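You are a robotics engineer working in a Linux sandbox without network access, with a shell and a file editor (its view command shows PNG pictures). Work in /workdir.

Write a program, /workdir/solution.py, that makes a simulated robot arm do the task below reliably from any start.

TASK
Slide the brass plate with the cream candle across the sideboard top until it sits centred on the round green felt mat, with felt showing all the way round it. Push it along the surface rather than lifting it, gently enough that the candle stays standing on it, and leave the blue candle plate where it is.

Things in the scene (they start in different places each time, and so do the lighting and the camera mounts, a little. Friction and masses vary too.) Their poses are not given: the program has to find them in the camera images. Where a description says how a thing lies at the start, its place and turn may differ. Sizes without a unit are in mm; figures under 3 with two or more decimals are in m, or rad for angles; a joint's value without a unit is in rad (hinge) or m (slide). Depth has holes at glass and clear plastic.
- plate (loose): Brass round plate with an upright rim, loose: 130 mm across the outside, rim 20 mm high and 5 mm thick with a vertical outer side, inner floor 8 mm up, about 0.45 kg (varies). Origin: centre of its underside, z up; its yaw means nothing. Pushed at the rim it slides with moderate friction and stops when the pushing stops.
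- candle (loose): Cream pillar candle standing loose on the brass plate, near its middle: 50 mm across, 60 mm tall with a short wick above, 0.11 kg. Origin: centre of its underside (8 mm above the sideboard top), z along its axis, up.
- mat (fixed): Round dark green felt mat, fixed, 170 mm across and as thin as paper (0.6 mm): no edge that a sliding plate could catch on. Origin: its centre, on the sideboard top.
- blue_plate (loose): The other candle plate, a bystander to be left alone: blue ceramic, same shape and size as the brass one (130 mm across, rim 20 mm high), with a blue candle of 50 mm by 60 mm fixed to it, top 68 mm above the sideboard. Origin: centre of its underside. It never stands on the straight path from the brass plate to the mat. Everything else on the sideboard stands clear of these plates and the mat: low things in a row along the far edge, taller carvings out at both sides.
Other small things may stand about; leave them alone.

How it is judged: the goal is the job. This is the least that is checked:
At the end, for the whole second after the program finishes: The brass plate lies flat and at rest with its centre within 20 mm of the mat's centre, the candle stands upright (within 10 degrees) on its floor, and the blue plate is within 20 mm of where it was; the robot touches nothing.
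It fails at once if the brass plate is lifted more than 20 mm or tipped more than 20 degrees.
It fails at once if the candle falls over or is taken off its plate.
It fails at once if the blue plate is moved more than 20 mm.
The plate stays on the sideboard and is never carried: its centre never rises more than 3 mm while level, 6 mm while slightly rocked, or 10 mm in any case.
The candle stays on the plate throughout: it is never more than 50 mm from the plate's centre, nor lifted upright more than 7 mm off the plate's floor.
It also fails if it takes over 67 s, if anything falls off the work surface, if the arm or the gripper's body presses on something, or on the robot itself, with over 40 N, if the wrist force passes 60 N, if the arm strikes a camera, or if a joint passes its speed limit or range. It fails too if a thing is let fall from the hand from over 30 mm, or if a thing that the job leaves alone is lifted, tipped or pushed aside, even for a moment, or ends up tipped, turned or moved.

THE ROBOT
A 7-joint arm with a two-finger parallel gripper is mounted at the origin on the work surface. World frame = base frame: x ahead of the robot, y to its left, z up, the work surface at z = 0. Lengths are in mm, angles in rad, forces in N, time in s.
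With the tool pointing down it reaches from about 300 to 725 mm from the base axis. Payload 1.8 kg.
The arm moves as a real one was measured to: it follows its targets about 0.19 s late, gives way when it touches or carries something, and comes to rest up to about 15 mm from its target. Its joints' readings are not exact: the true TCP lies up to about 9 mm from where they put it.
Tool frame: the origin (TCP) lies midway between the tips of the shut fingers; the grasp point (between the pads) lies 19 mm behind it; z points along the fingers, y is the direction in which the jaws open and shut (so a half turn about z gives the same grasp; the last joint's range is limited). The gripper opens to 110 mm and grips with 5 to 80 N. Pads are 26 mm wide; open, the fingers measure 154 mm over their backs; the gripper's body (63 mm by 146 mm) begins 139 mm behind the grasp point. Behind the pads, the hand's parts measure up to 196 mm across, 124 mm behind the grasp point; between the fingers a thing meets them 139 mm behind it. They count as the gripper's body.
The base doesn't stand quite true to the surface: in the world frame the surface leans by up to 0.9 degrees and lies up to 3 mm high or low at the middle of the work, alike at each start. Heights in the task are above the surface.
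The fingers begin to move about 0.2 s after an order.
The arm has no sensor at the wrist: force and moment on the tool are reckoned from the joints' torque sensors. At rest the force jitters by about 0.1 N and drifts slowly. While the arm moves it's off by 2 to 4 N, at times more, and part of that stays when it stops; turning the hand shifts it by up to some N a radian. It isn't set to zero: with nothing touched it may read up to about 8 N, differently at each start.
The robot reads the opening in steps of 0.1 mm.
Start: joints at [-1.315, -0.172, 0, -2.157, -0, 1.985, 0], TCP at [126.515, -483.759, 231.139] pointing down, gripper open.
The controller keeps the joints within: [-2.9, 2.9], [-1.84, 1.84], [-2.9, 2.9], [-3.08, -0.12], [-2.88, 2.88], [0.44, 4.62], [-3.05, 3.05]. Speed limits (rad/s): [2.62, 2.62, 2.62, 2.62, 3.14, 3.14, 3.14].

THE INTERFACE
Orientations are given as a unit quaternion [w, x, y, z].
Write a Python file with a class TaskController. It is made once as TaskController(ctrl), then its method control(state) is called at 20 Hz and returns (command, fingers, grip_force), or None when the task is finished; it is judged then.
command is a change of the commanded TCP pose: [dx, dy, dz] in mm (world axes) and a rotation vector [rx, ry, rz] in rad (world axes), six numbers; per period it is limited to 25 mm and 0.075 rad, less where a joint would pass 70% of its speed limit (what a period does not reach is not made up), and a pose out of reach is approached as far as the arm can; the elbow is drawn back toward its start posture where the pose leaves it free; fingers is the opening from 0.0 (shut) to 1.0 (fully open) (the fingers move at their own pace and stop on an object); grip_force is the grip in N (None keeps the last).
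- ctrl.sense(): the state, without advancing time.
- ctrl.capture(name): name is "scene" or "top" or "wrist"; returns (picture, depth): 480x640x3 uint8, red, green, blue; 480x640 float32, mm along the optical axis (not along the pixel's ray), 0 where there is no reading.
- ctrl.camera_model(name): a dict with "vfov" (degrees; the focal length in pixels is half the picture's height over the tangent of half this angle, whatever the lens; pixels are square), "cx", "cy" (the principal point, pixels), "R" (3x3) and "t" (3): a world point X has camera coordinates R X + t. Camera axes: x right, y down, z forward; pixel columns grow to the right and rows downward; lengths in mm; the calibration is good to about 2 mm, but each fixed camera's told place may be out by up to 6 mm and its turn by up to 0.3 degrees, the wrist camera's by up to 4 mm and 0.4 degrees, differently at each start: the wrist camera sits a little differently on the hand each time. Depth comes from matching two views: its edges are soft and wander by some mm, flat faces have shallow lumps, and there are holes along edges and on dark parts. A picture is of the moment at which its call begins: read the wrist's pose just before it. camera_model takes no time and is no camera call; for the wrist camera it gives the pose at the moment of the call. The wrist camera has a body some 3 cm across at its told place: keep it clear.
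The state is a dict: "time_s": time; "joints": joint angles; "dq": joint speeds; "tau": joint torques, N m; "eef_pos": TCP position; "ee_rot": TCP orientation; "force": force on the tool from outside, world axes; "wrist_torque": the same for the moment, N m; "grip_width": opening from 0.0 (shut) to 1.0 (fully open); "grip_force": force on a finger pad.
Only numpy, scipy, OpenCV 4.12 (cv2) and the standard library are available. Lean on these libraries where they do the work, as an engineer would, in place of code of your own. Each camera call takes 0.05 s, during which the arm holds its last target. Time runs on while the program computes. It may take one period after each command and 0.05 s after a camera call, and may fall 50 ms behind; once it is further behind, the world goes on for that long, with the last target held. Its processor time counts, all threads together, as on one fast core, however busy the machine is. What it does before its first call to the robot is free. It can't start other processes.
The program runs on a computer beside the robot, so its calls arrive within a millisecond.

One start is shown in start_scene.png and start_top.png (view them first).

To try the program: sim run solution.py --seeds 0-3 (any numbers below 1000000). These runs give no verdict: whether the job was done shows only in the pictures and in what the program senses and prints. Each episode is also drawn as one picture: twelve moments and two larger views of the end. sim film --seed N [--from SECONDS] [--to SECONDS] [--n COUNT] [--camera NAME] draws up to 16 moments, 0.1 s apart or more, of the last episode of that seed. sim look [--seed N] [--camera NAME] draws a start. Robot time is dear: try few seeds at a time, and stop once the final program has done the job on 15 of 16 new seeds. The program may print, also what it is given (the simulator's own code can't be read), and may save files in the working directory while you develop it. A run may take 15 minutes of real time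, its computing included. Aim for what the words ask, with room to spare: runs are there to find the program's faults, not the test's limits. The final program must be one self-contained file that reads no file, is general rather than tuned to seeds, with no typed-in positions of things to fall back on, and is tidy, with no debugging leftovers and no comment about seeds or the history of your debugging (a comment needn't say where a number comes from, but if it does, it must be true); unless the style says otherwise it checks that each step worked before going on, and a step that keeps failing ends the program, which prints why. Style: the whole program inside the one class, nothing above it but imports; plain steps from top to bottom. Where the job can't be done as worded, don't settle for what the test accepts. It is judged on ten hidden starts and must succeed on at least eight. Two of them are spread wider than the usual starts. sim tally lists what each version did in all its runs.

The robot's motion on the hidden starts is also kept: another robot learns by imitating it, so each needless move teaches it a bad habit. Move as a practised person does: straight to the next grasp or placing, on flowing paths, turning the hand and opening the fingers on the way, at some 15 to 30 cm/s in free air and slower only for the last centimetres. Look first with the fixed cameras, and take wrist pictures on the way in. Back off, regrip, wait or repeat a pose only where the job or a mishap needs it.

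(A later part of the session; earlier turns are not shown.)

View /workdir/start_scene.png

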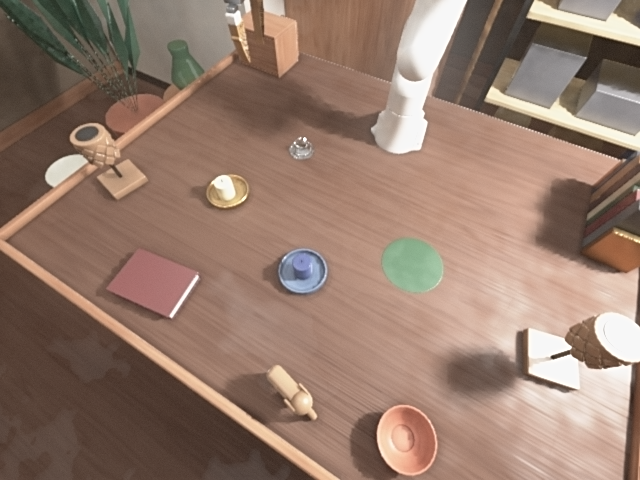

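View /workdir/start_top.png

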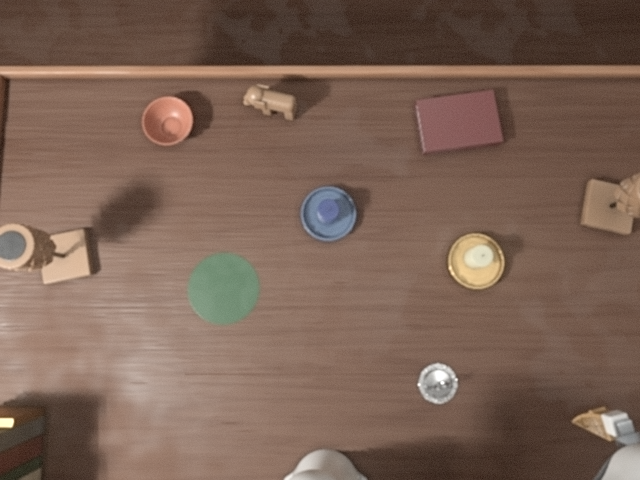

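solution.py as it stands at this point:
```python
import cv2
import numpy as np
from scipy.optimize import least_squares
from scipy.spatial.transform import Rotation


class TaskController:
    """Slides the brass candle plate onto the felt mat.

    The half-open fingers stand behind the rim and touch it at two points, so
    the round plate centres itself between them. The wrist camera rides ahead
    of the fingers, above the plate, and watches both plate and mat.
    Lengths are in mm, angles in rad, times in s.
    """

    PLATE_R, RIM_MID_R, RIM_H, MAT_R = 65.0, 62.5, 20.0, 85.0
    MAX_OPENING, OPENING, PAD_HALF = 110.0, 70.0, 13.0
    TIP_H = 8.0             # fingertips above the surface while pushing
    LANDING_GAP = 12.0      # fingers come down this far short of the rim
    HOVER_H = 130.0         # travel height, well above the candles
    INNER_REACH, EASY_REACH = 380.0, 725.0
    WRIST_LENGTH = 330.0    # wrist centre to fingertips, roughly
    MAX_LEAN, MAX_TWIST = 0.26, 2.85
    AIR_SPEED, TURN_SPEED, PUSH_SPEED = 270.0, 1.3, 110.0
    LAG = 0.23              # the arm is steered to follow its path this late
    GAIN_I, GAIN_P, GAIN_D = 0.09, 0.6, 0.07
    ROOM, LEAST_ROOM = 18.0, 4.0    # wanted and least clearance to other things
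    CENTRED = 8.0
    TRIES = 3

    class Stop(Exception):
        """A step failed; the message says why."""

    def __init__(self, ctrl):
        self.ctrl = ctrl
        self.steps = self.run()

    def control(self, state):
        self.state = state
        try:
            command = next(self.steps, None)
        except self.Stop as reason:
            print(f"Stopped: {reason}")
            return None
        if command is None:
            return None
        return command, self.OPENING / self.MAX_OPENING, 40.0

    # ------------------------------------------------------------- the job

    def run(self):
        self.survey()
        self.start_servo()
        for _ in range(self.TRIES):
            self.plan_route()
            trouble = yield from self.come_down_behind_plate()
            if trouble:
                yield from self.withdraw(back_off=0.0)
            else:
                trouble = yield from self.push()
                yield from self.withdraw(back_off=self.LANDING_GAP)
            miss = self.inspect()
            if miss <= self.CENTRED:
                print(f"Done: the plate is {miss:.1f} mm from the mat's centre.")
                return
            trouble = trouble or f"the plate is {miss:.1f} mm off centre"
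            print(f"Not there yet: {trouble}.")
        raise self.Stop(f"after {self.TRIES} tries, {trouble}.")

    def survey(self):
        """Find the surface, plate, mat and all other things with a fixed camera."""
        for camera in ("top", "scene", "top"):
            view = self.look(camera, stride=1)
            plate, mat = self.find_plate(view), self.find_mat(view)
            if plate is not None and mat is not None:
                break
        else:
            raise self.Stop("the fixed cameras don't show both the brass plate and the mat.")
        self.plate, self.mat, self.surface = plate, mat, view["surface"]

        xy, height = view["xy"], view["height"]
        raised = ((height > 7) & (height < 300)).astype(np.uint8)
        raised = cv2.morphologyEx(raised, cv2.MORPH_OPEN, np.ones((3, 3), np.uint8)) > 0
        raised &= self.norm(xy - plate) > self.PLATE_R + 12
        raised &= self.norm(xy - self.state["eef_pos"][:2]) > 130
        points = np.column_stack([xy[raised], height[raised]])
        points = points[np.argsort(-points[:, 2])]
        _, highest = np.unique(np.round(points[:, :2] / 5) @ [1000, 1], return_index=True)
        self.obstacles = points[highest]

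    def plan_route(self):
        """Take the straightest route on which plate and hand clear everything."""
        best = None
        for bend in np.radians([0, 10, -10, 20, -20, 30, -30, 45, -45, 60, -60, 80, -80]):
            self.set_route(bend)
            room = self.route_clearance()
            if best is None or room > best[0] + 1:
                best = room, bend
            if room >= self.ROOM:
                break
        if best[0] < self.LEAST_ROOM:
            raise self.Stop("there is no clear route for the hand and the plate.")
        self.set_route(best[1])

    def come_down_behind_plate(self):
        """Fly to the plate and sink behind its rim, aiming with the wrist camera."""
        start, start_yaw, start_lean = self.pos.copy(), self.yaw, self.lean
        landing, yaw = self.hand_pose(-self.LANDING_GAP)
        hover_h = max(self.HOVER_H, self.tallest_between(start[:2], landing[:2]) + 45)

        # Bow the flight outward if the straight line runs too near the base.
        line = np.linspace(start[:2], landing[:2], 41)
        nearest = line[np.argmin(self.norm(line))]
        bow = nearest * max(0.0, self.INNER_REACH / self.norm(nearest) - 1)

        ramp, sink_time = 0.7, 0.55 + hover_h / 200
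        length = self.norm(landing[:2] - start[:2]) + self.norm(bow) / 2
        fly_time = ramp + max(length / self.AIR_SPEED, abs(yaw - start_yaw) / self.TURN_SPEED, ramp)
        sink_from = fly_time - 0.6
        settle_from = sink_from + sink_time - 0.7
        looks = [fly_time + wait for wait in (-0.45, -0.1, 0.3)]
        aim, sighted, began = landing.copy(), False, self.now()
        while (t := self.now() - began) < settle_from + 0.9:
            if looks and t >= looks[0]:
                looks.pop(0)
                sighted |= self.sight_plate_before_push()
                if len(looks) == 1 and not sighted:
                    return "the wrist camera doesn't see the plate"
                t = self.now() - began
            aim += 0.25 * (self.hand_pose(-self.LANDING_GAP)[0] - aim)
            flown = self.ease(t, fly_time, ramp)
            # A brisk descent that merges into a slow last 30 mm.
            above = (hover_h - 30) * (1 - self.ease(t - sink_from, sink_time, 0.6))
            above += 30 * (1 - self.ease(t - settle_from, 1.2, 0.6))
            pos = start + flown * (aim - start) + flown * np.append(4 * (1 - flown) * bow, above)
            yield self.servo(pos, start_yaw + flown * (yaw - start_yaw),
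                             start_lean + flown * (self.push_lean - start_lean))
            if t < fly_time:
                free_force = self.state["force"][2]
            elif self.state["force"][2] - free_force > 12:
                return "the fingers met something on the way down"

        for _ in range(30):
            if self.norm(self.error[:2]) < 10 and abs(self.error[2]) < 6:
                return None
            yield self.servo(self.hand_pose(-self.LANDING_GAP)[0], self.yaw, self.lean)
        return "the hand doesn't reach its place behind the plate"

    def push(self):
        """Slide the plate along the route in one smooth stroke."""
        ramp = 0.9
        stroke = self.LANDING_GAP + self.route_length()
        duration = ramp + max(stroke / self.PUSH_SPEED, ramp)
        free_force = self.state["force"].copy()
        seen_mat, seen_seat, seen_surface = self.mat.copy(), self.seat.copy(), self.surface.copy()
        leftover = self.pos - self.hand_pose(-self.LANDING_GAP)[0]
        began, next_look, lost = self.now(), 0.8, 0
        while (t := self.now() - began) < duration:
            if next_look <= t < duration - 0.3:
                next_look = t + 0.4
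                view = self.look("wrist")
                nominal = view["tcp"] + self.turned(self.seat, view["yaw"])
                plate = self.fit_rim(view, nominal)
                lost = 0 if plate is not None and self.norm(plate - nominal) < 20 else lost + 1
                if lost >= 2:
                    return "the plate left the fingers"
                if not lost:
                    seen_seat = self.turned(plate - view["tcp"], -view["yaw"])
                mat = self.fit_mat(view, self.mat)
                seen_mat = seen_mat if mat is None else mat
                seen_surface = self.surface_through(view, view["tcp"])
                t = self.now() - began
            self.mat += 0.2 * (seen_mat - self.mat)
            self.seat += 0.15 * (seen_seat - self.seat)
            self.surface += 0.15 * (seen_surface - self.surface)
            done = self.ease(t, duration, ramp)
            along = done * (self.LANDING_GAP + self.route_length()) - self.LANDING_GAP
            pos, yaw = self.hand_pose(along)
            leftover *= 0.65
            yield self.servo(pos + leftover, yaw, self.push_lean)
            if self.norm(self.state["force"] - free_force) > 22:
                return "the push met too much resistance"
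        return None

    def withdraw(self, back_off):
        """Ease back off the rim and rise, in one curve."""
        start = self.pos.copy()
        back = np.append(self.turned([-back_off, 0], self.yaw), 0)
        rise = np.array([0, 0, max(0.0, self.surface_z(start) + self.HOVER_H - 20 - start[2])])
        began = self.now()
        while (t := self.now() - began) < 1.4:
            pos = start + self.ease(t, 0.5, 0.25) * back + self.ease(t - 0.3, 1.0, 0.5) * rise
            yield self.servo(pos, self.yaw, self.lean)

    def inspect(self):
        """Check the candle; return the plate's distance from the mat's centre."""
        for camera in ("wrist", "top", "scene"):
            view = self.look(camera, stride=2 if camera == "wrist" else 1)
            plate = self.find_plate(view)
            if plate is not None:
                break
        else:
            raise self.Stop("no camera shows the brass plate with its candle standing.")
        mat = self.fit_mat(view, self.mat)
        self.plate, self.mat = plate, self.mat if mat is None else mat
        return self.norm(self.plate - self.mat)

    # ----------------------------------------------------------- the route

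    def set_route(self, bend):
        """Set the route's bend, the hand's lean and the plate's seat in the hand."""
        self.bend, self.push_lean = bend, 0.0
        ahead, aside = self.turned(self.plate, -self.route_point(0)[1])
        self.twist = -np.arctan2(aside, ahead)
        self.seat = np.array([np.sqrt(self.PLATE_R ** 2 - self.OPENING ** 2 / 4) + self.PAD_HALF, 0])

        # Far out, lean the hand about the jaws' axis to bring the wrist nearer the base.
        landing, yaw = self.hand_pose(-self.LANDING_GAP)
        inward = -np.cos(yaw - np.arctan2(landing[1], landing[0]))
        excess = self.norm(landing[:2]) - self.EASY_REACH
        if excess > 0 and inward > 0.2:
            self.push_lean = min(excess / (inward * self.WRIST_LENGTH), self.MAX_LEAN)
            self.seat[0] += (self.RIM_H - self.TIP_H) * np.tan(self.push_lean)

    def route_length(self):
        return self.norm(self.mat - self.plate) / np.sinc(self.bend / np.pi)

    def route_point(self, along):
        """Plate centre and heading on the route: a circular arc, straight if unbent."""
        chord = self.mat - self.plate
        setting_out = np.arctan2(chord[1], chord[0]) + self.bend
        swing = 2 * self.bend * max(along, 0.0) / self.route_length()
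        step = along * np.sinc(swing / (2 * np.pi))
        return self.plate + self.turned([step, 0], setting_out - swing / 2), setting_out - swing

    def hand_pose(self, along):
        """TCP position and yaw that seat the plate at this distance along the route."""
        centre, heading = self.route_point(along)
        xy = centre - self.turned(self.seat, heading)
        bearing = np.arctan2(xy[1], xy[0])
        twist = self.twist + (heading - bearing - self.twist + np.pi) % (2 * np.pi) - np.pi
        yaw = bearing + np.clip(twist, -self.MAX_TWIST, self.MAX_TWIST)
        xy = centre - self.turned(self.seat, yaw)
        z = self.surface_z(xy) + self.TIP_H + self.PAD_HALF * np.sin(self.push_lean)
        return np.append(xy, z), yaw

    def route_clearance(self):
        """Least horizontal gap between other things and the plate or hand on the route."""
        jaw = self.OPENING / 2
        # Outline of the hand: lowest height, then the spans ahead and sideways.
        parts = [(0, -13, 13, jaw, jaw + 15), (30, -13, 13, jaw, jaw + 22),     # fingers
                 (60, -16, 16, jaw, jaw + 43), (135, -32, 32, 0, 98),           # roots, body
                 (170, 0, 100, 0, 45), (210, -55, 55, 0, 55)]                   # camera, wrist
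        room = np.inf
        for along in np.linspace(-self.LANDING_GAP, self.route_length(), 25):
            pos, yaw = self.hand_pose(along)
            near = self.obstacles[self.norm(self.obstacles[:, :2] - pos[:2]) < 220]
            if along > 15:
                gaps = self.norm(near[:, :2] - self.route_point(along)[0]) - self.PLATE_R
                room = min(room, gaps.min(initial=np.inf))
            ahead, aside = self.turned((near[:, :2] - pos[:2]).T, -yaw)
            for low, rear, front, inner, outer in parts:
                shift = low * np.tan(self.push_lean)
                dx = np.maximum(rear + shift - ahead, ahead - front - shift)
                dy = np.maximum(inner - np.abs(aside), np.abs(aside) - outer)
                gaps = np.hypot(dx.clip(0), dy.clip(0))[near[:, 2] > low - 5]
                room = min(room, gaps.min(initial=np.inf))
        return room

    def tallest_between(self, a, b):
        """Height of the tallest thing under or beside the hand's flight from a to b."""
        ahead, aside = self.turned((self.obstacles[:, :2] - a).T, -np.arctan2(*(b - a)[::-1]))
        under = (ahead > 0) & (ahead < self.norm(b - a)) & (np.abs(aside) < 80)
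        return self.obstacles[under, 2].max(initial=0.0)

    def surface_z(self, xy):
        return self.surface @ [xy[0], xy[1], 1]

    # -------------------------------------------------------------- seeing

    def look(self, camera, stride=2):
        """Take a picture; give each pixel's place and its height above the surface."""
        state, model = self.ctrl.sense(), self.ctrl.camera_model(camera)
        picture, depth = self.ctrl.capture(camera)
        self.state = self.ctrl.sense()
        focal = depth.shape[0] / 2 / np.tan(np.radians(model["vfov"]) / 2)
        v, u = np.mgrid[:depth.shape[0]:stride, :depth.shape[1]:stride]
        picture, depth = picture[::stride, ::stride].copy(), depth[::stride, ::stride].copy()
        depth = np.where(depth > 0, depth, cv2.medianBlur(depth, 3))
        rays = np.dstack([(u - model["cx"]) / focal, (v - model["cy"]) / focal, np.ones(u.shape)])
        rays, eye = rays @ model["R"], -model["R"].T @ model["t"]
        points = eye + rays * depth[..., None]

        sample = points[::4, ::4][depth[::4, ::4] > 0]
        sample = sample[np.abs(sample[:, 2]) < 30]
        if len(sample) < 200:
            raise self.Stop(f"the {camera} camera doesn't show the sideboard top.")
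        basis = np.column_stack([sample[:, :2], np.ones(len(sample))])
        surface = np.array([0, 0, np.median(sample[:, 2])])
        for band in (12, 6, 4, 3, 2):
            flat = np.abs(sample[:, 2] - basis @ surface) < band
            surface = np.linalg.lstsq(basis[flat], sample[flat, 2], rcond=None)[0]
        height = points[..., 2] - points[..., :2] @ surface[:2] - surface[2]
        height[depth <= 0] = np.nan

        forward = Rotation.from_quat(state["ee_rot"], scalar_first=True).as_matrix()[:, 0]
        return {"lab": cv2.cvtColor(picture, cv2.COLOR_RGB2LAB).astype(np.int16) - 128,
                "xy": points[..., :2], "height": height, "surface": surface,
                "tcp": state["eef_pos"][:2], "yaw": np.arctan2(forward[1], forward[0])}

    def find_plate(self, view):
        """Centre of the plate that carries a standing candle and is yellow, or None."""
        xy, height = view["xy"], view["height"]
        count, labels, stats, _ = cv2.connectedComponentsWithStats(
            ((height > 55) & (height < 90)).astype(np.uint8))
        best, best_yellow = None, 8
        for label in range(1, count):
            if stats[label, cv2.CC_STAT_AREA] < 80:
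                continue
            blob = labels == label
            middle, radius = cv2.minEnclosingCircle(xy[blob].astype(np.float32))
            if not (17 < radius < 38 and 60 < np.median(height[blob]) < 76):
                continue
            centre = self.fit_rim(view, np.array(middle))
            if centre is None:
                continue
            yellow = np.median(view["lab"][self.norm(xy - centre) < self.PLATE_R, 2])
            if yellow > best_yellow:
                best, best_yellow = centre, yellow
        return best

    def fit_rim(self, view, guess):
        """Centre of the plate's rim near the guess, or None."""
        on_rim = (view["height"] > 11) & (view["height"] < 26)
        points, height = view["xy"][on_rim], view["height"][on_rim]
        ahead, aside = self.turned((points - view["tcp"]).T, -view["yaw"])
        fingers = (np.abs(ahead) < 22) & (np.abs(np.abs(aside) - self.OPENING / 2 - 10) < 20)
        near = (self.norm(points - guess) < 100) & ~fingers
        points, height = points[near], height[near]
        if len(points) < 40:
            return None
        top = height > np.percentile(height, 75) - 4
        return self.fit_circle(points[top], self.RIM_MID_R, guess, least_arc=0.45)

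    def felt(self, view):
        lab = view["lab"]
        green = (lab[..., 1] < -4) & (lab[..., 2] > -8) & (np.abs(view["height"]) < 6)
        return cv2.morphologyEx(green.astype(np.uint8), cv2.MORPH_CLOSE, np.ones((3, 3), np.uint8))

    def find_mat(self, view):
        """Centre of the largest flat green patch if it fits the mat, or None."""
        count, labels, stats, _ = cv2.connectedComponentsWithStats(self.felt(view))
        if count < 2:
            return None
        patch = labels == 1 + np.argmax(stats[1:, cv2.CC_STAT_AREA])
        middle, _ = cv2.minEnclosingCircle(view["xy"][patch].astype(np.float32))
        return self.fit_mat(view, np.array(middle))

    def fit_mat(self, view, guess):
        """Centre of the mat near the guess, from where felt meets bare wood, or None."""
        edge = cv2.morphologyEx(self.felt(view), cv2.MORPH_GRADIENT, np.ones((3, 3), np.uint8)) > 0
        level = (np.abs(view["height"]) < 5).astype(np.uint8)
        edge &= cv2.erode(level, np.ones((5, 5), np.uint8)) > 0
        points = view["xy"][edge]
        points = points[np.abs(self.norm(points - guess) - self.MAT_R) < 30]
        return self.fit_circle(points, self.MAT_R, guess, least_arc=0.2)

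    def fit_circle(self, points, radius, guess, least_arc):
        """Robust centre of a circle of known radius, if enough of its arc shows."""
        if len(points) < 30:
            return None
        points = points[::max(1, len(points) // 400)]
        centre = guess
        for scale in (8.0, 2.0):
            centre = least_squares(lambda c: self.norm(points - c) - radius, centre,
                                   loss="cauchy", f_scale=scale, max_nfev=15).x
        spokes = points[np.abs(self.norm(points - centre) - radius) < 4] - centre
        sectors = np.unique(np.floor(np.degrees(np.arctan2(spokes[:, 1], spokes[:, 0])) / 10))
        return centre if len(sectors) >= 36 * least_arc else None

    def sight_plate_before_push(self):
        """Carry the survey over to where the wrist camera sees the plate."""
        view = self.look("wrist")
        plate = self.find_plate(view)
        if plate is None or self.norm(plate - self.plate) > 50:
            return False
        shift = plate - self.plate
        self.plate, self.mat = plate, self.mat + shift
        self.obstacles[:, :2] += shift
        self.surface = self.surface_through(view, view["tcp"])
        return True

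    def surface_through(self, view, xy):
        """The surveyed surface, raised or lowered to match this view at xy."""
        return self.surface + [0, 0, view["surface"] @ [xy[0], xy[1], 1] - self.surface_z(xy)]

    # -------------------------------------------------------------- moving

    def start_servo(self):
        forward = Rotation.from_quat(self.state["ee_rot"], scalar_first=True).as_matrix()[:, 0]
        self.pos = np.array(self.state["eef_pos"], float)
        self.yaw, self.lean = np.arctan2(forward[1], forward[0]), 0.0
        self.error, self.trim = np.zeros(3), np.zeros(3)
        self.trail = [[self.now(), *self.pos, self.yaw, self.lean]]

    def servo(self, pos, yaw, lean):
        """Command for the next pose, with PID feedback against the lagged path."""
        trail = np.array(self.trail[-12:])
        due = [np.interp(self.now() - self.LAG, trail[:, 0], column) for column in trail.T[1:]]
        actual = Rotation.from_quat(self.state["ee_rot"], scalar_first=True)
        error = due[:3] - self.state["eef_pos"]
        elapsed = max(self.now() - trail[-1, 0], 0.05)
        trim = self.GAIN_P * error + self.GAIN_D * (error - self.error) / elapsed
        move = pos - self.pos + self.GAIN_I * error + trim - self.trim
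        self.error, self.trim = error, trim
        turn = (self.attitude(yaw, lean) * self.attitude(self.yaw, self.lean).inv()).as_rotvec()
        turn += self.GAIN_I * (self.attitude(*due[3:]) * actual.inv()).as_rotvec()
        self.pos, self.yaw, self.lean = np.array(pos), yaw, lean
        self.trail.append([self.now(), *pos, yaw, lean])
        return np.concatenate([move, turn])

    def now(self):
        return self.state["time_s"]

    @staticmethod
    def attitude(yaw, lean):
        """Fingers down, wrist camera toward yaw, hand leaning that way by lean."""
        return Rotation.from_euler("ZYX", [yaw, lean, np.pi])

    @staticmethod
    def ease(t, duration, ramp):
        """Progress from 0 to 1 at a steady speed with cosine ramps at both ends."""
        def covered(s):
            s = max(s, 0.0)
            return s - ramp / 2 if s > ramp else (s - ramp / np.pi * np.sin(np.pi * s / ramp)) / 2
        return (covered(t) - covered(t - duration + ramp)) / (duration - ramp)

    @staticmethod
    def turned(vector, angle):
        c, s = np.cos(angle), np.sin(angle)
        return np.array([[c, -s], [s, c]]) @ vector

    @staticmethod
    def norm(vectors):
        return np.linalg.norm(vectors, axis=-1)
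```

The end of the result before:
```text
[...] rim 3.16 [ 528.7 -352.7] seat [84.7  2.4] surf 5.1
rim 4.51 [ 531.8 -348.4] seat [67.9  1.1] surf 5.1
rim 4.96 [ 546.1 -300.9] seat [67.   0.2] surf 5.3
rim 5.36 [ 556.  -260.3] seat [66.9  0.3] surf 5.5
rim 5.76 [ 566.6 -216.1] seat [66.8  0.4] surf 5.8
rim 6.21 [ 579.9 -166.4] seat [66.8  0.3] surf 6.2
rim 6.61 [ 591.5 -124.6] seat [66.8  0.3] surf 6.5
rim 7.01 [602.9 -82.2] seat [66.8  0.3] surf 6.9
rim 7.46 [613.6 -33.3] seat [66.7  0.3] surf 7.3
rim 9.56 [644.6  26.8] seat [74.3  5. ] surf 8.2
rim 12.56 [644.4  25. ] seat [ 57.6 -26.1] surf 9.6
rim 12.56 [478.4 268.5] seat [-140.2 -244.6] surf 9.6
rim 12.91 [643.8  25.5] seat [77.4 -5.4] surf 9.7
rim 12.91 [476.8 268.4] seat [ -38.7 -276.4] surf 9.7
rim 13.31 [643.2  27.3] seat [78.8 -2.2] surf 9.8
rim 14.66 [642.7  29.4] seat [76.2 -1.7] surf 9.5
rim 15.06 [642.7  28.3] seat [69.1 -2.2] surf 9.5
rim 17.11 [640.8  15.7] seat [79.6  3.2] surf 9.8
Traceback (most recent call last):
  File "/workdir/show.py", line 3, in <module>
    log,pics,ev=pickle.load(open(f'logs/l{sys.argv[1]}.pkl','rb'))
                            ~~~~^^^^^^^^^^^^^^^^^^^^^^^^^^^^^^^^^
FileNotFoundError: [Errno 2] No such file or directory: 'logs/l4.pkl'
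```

```bash
cd /workdir; python3 - <<'E'
s=open('solution.py').read()
def rep(a,b):
    global s
    assert s.count(a)==1,a
    s=s.replace(a,b)
rep("        began, next_look, lost = self.now(), 0.8, 0\n","        began, next_look, lost, along = self.now(), 0.8, 0, -self.LANDING_GAP\n")
rep("                if not lost:\n","                if not lost and along > 30:     # far enough along for both fingers to bear\n")
open('solution.py','w').write(s)
E
cat solution.py | sed -n 1,215p; sim run solution.py --seeds 8; sim run solution.py --seeds 100-103
```

```text
import cv2
import numpy as np
from scipy.optimize import least_squares
from scipy.spatial.transform import Rotation


class TaskController:
    """Slides the brass candle plate onto the felt mat.

    The half-open fingers stand behind the rim and touch it at two points, so
    the round plate centres itself between them. The wrist camera rides ahead
    of the fingers, above the plate, and watches both plate and mat.
    Lengths are in mm, angles in rad, times in s.
    """

    PLATE_R, RIM_MID_R, RIM_H, MAT_R = 65.0, 62.5, 20.0, 85.0
    MAX_OPENING, OPENING, PAD_HALF = 110.0, 70.0, 13.0
    TIP_H = 8.0             # fingertips above the surface while pushing
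    LANDING_GAP = 12.0      # fingers come down this far short of the rim
    HOVER_H = 130.0         # travel height, well above the candles
    INNER_REACH, EASY_REACH = 380.0, 725.0
    WRIST_LENGTH = 330.0    # wrist centre to fingertips, roughly
    MAX_LEAN, MAX_TWIST = 0.26, 2.85
    AIR_SPEED, TURN_SPEED, PUSH_SPEED = 270.0, 1.3, 110.0
    LAG = 0.23              # the arm is steered to follow its path this late
    GAIN_I, GAIN_P, GAIN_D = 0.09, 0.6, 0.07
    ROOM, LEAST_ROOM = 18.0, 4.0    # wanted and least clearance to other things
    CENTRED = 8.0
    TRIES = 3

    class Stop(Exception):
        """A step failed; the message says why."""

    def __init__(self, ctrl):
        self.ctrl = ctrl
        self.steps = self.run()

    def control(self, state):
        self.state = state
        try:
            command = next(self.steps, None)
        except self.Stop as reason:
            print(f"Stopped: {reason}")
            return None
        if command is None:
            return None
        return command, self.OPENING / self.MAX_OPENING, 40.0

    # ------------------------------------------------------------- the job

    def run(self):
        self.survey()
        self.start_servo()
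        for _ in range(self.TRIES):
            self.plan_route()
            trouble = yield from self.come_down_behind_plate()
            if trouble:
                yield from self.withdraw(back_off=0.0)
            else:
                trouble = yield from self.push()
                yield from self.withdraw(back_off=self.LANDING_GAP)
            miss = self.inspect()
            if miss <= self.CENTRED:
                print(f"Done: the plate is {miss:.1f} mm from the mat's centre.")
                return
            trouble = trouble or f"the plate is {miss:.1f} mm off centre"
            print(f"Not there yet: {trouble}.")
        raise self.Stop(f"after {self.TRIES} tries, {trouble}.")

    def survey(self):
        """Find the surface, plate, mat and all other things with a fixed camera."""
        for camera in ("top", "scene", "top"):
            view = self.look(camera, stride=1)
            plate, mat = self.find_plate(view), self.find_mat(view)
            if plate is not None and mat is not None:
                break
        else:
            raise self.Stop("the fixed cameras don't show both the brass plate and the mat.")
        self.plate, self.mat, self.surface = plate, mat, view["surface"]

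        xy, height = view["xy"], view["height"]
        raised = ((height > 7) & (height < 300)).astype(np.uint8)
        raised = cv2.morphologyEx(raised, cv2.MORPH_OPEN, np.ones((3, 3), np.uint8)) > 0
        raised &= self.norm(xy - plate) > self.PLATE_R + 12
        raised &= self.norm(xy - self.state["eef_pos"][:2]) > 130
        points = np.column_stack([xy[raised], height[raised]])
        points = points[np.argsort(-points[:, 2])]
        _, highest = np.unique(np.round(points[:, :2] / 5) @ [1000, 1], return_index=True)
        self.obstacles = points[highest]

    def plan_route(self):
        """Take the straightest route on which plate and hand clear everything."""
        best = None
        for bend in np.radians([0, 10, -10, 20, -20, 30, -30, 45, -45, 60, -60, 80, -80]):
            self.set_route(bend)
            room = self.route_clearance()
            if best is None or room > best[0] + 1:
                best = room, bend
            if room >= self.ROOM:
                break
        if best[0] < self.LEAST_ROOM:
            raise self.Stop("there is no clear route for the hand and the plate.")
        self.set_route(best[1])

    def come_down_behind_plate(self):
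        """Fly to the plate and sink behind its rim, aiming with the wrist camera."""
        start, start_yaw, start_lean = self.pos.copy(), self.yaw, self.lean
        landing, yaw = self.hand_pose(-self.LANDING_GAP)
        hover_h = max(self.HOVER_H, self.tallest_between(start[:2], landing[:2]) + 45)

        # Bow the flight outward if the straight line runs too near the base.
        line = np.linspace(start[:2], landing[:2], 41)
        nearest = line[np.argmin(self.norm(line))]
        bow = nearest * max(0.0, self.INNER_REACH / self.norm(nearest) - 1)

        ramp, sink_time = 0.7, 0.55 + hover_h / 200
        length = self.norm(landing[:2] - start[:2]) + self.norm(bow) / 2
        fly_time = ramp + max(length / self.AIR_SPEED, abs(yaw - start_yaw) / self.TURN_SPEED, ramp)
        sink_from = fly_time - 0.6
        settle_from = sink_from + sink_time - 0.7
        looks = [fly_time + wait for wait in (-0.45, -0.1, 0.3)]
        aim, sighted, began = landing.copy(), False, self.now()
        while (t := self.now() - began) < settle_from + 0.9:
            if looks and t >= looks[0]:
                looks.pop(0)
                sighted |= self.sight_plate_before_push()
                if len(looks) == 1 and not sighted:
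                    return "the wrist camera doesn't see the plate"
                t = self.now() - began
            aim += 0.25 * (self.hand_pose(-self.LANDING_GAP)[0] - aim)
            flown = self.ease(t, fly_time, ramp)
            # A brisk descent that merges into a slow last 30 mm.
            above = (hover_h - 30) * (1 - self.ease(t - sink_from, sink_time, 0.6))
            above += 30 * (1 - self.ease(t - settle_from, 1.2, 0.6))
            pos = start + flown * (aim - start) + flown * np.append(4 * (1 - flown) * bow, above)
            yield self.servo(pos, start_yaw + flown * (yaw - start_yaw),
                             start_lean + flown * (self.push_lean - start_lean))
            if t < fly_time:
                free_force = self.state["force"][2]
            elif self.state["force"][2] - free_force > 12:
                return "the fingers met something on the way down"

        for _ in range(30):
            if self.norm(self.error[:2]) < 10 and abs(self.error[2]) < 6:
                return None
            yield self.servo(self.hand_pose(-self.LANDING_GAP)[0], self.yaw, self.lean)
        return "the hand doesn't reach its place behind the plate"

    def push(self):
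        """Slide the plate along the route in one smooth stroke."""
        ramp = 0.9
        stroke = self.LANDING_GAP + self.route_length()
        duration = ramp + max(stroke / self.PUSH_SPEED, ramp)
        free_force = self.state["force"].copy()
        seen_mat, seen_seat, seen_surface = self.mat.copy(), self.seat.copy(), self.surface.copy()
        leftover = self.pos - self.hand_pose(-self.LANDING_GAP)[0]
        began, next_look, lost, along = self.now(), 0.8, 0, -self.LANDING_GAP
        while (t := self.now() - began) < duration:
            if next_look <= t < duration - 0.3:
                next_look = t + 0.4
                view = self.look("wrist")
                nominal = view["tcp"] + self.turned(self.seat, view["yaw"])
                plate = self.fit_rim(view, nominal)
                lost = 0 if plate is not None and self.norm(plate - nominal) < 20 else lost + 1
                if lost >= 2:
                    return "the plate left the fingers"
                if not lost and along > 30:     # far enough along for both fingers to bear
                    seen_seat = self.turned(plate - view["tcp"], -view["yaw"])
                mat = self.fit_mat(view, self.mat)
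                seen_mat = seen_mat if mat is None else mat
                seen_surface = self.surface_through(view, view["tcp"])
                t = self.now() - began
            self.mat += 0.2 * (seen_mat - self.mat)
            self.seat += 0.15 * (seen_seat - self.seat)
            self.surface += 0.15 * (seen_surface - self.surface)
            done = self.ease(t, duration, ramp)
            along = done * (self.LANDING_GAP + self.route_length()) - self.LANDING_GAP
            pos, yaw = self.hand_pose(along)
            leftover *= 0.65
            yield self.servo(pos + leftover, yaw, self.push_lean)
            if self.norm(self.state["force"] - free_force) > 22:
                return "the push met too much resistance"
        return None

    def withdraw(self, back_off):
        """Ease back off the rim and rise, in one curve."""
        start = self.pos.copy()
        back = np.append(self.turned([-back_off, 0], self.yaw), 0)
        rise = np.array([0, 0, max(0.0, self.surface_z(start) + self.HOVER_H - 20 - start[2])])
        began = self.now()
        while (t := self.now() - began) < 1.4:
            pos = start + self.ease(t, 0.5, 0.25) * back + self.ease(t - 0.3, 1.0, 0.5) * rise
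            yield self.servo(pos, self.yaw, self.lean)

    def inspect(self):
        """Check the candle; return the plate's distance from the mat's centre."""
        for camera in ("wrist", "top", "scene"):
            view = self.look(camera, stride=2 if camera == "wrist" else 1)
            plate = self.find_plate(view)
            if plate is not None:
                break
        else:
            raise self.Stop("no camera shows the brass plate with its candle standing.")
        mat = self.fit_mat(view, self.mat)
        self.plate, self.mat = plate, self.mat if mat is None else mat
        return self.norm(self.plate - self.mat)

    # ----------------------------------------------------------- the route

    def set_route(self, bend):
        """Set the route's bend, the hand's lean and the plate's seat in the hand."""
        self.bend, self.push_lean = bend, 0.0
        ahead, aside = self.turned(self.plate, -self.route_point(0)[1])
        self.twist = -np.arctan2(aside, ahead)
        self.seat = np.array([np.sqrt(self.PLATE_R ** 2 - self.OPENING ** 2 / 4) + self.PAD_HALF, 0])
seed 8: ran (8.43 s, 0.18 s of it while the program computed)
  peaks (forces smoothed over 0.04 s; joint_speed as a share of its limit): {'wrist_N': 2.47, 'joint_speed': 0.23}
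  printed:
    Done: the plate is 1.1 mm from the mat's centre.
seed 8 drawn, picture: /workdir/pics/film_12_8.png
1 run
seed 100: ran (10.99 s, 0.19 s of it while the program computed)
  peaks (forces smoothed over 0.04 s; joint_speed as a share of its limit): {'wrist_N': 2.13, 'joint_speed': 0.27}
  printed:
    Done: the plate is 2.7 mm from the mat's centre.
seed 101: ran (9.96 s, 0.21 s of it while the program computed)
  peaks (forces smoothed over 0.04 s; joint_speed as a share of its limit): {'wrist_N': 2.06, 'joint_speed': 0.27}
  printed:
    Done: the plate is 2.5 mm from the mat's centre.
seed 102: ran (11.7 s, 0.2 s of it while the program computed)
  peaks (forces smoothed over 0.04 s; joint_speed as a share of its limit): {'wrist_N': 2.11, 'joint_speed': 0.22}
  printed:
    Done: the plate is 2.6 mm from the mat's centre.
seed 103: ran (10.77 s, 0.22 s of it while the program computed)
  peaks (forces smoothed over 0.04 s; joint_speed as a share of its limit): {'wrist_N': 1.96, 'joint_speed': 0.31}
  printed:
    Done: the plate is 3.9 mm from the mat's centre.
seed 100 drawn, picture: /workdir/pics/film_16_100.png
seed 101 drawn, picture: /workdir/pics/film_16_101.png
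seed 102 drawn, picture: /workdir/pics/film_16_102.png
seed 103 drawn, picture: /workdir/pics/film_16_103.png
4 run
```

```bash
cd /workdir; sim run solution.py --seeds 104-109 | grep -v drawn
```

```text
seed 104: ran (10.95 s, 0.2 s of it while the program computed)
  peaks (forces smoothed over 0.04 s; joint_speed as a share of its limit): {'wrist_N': 2.02, 'joint_speed': 0.33}
  printed:
    Done: the plate is 0.1 mm from the mat's centre.
seed 105: ran (15.74 s, 0.19 s of it while the program computed)
  peaks (forces smoothed over 0.04 s; joint_speed as a share of its limit): {'wrist_N': 2.15, 'joint_speed': 0.32}
  printed:
    Done: the plate is 3.6 mm from the mat's centre.
seed 106: ran (12.96 s, 0.21 s of it while the program computed)
  peaks (forces smoothed over 0.04 s; joint_speed as a share of its limit): {'wrist_N': 2.58, 'joint_speed': 0.33}
  printed:
    Done: the plate is 1.8 mm from the mat's centre.
seed 107: ran (12.72 s, 0.22 s of it while the program computed)
  peaks (forces smoothed over 0.04 s; joint_speed as a share of its limit): {'wrist_N': 2.55, 'joint_speed': 0.35}
  printed:
    Done: the plate is 1.8 mm from the mat's centre.
seed 108: ran (11.22 s, 0.22 s of it while the program computed)
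  peaks (forces smoothed over 0.04 s; joint_speed as a share of its limit): {'wrist_N': 2.74, 'joint_speed': 0.34}
  printed:
    Done: the plate is 1.5 mm from the mat's centre.
seed 109: ran (12.22 s, 0.17 s of it while the program computed)
  peaks (forces smoothed over 0.04 s; joint_speed as a share of its limit): {'wrist_N': 1.67, 'joint_speed': 0.31}
  printed:
    Done: the plate is 1.6 mm from the mat's centre.
6 run
```

```bash
cd /workdir; sim run solution.py --seeds 110-115 | grep -v drawn
cat > cmp.py <<'E'
import cv2,numpy as np,glob,subprocess
rows=[]
for s in range(100,116):
    f=cv2.imread(glob.glob(f'pics/film_*_{s}.png')[0])
    p=subprocess.run(f'sim look --seed {s} --camera top',shell=True,capture_output=True,text=True).stdout.split()[-1]
    a=cv2.resize(cv2.imread(p),(600,450),interpolation=cv2.INTER_AREA);b=f[675:1125,600:1200];w=f[675:1125,:600]
    d=np.clip(cv2.absdiff(cv2.GaussianBlur(a,(3,3),0),cv2.GaussianBlur(b,(3,3),0)).astype(int)*4,0,255).astype('uint8')
    r=np.hstack([cv2.resize(x,(320,240),interpolation=cv2.INTER_AREA) for x in (w,b,d)]);cv2.putText(r,str(s),(5,40),0,.8,(0,255,255),2);rows.append(r)
for k in (0,1): cv2.imwrite(f'pics/c{k}.png',np.vstack([np.hstack(rows[k*8+i:k*8+i+2]) for i in range(0,8,2)]))
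E
python3 cmp.py; sim tally
```

View /workdir/pics/c0.png

View /workdir/pics/c1.png

```text
seed 110: ran (8.78 s, 0.23 s of it while the program computed)
  peaks (forces smoothed over 0.04 s; joint_speed as a share of its limit): {'wrist_N': 2.09, 'joint_speed': 0.29}
  printed:
    Done: the plate is 1.3 mm from the mat's centre.
seed 111: ran (11.23 s, 0.23 s of it while the program computed)
  peaks (forces smoothed over 0.04 s; joint_speed as a share of its limit): {'wrist_N': 1.91, 'joint_speed': 0.23}
  printed:
    Done: the plate is 2.9 mm from the mat's centre.
seed 112: ran (12.36 s, 0.21 s of it while the program computed)
  peaks (forces smoothed over 0.04 s; joint_speed as a share of its limit): {'wrist_N': 2.05, 'joint_speed': 0.33}
  printed:
    Done: the plate is 1.3 mm from the mat's centre.
seed 113: ran (13.87 s, 0.22 s of it while the program computed)
  peaks (forces smoothed over 0.04 s; joint_speed as a share of its limit): {'wrist_N': 2.93, 'joint_speed': 0.3}
  printed:
    Done: the plate is 3.2 mm from the mat's centre.
seed 114: ran (12.18 s, 0.18 s of it while the program computed)
  peaks (forces smoothed over 0.04 s; joint_speed as a share of its limit): {'wrist_N': 1.69, 'joint_speed': 0.32}
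  printed:
    Done: the plate is 0.5 mm from the mat's centre.
seed 115: ran (11.12 s, 0.17 s of it while the program computed)
  peaks (forces smoothed over 0.04 s; joint_speed as a share of its limit): {'wrist_N': 1.81, 'joint_speed': 0.2}
  printed:
    Done: the plate is 2.1 mm from the mat's centre.
6 run
version 1, grab.py: 6 runs, on seeds 0-1,6-9; peak wrist force 0 N, highest fall 0 mm, largest shift of a thing to be left alone 0 mm
version 2, dev.py: 1 runs, on seeds 1; peak wrist force 2 N, highest fall 0 mm, largest shift of a thing to be left alone 0 mm
version 3, dev.py: 2 runs, on seeds 7,9; peak wrist force 2 N, highest fall 0 mm, largest shift of a thing to be left alone 0 mm
version 4, dev.py: 1 runs, on seeds 8; peak wrist force 0 N, highest fall 0 mm, largest shift of a thing to be left alone 0 mm
version 5, dev2.py: 1 runs, on seeds 6; peak wrist force 2 N, highest fall 0 mm, largest shift of a thing to be left alone 0 mm
version 6, solution.py as it stands: 17 runs, on seeds 8,100-115; peak wrist force 3 N, highest fall 0 mm, largest shift of a thing to be left alone 0 mm
```

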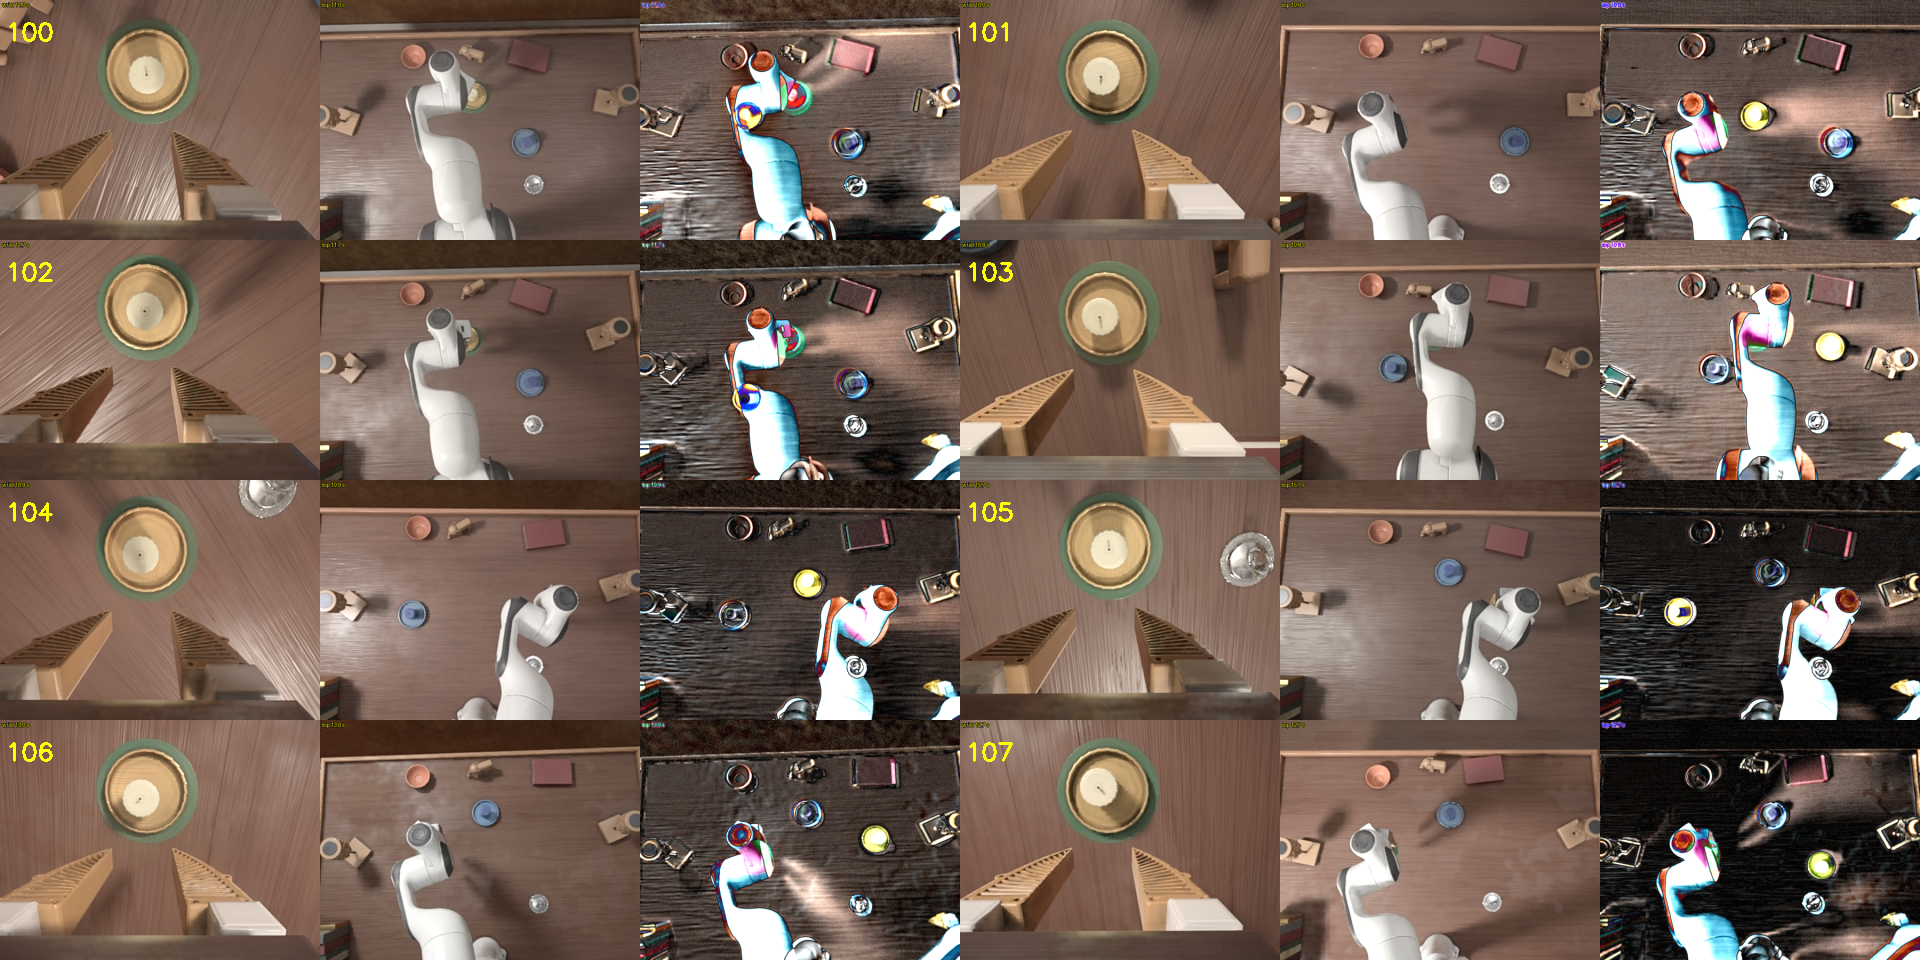

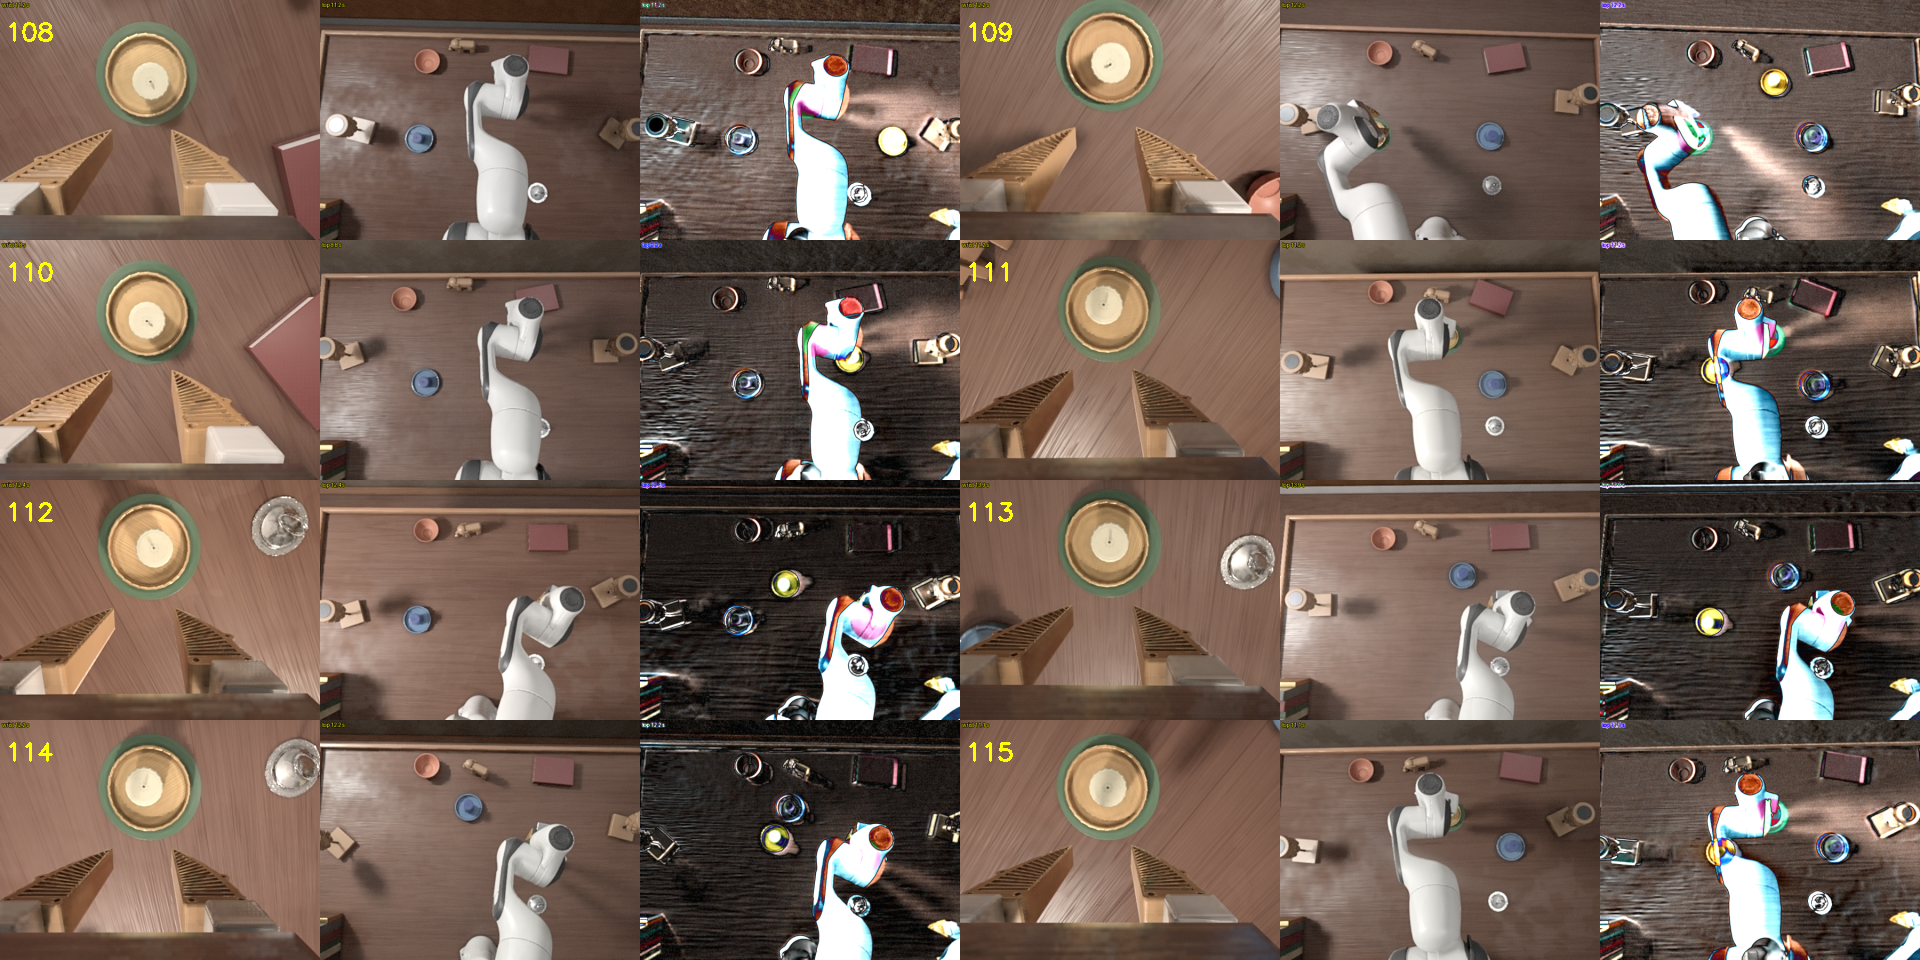

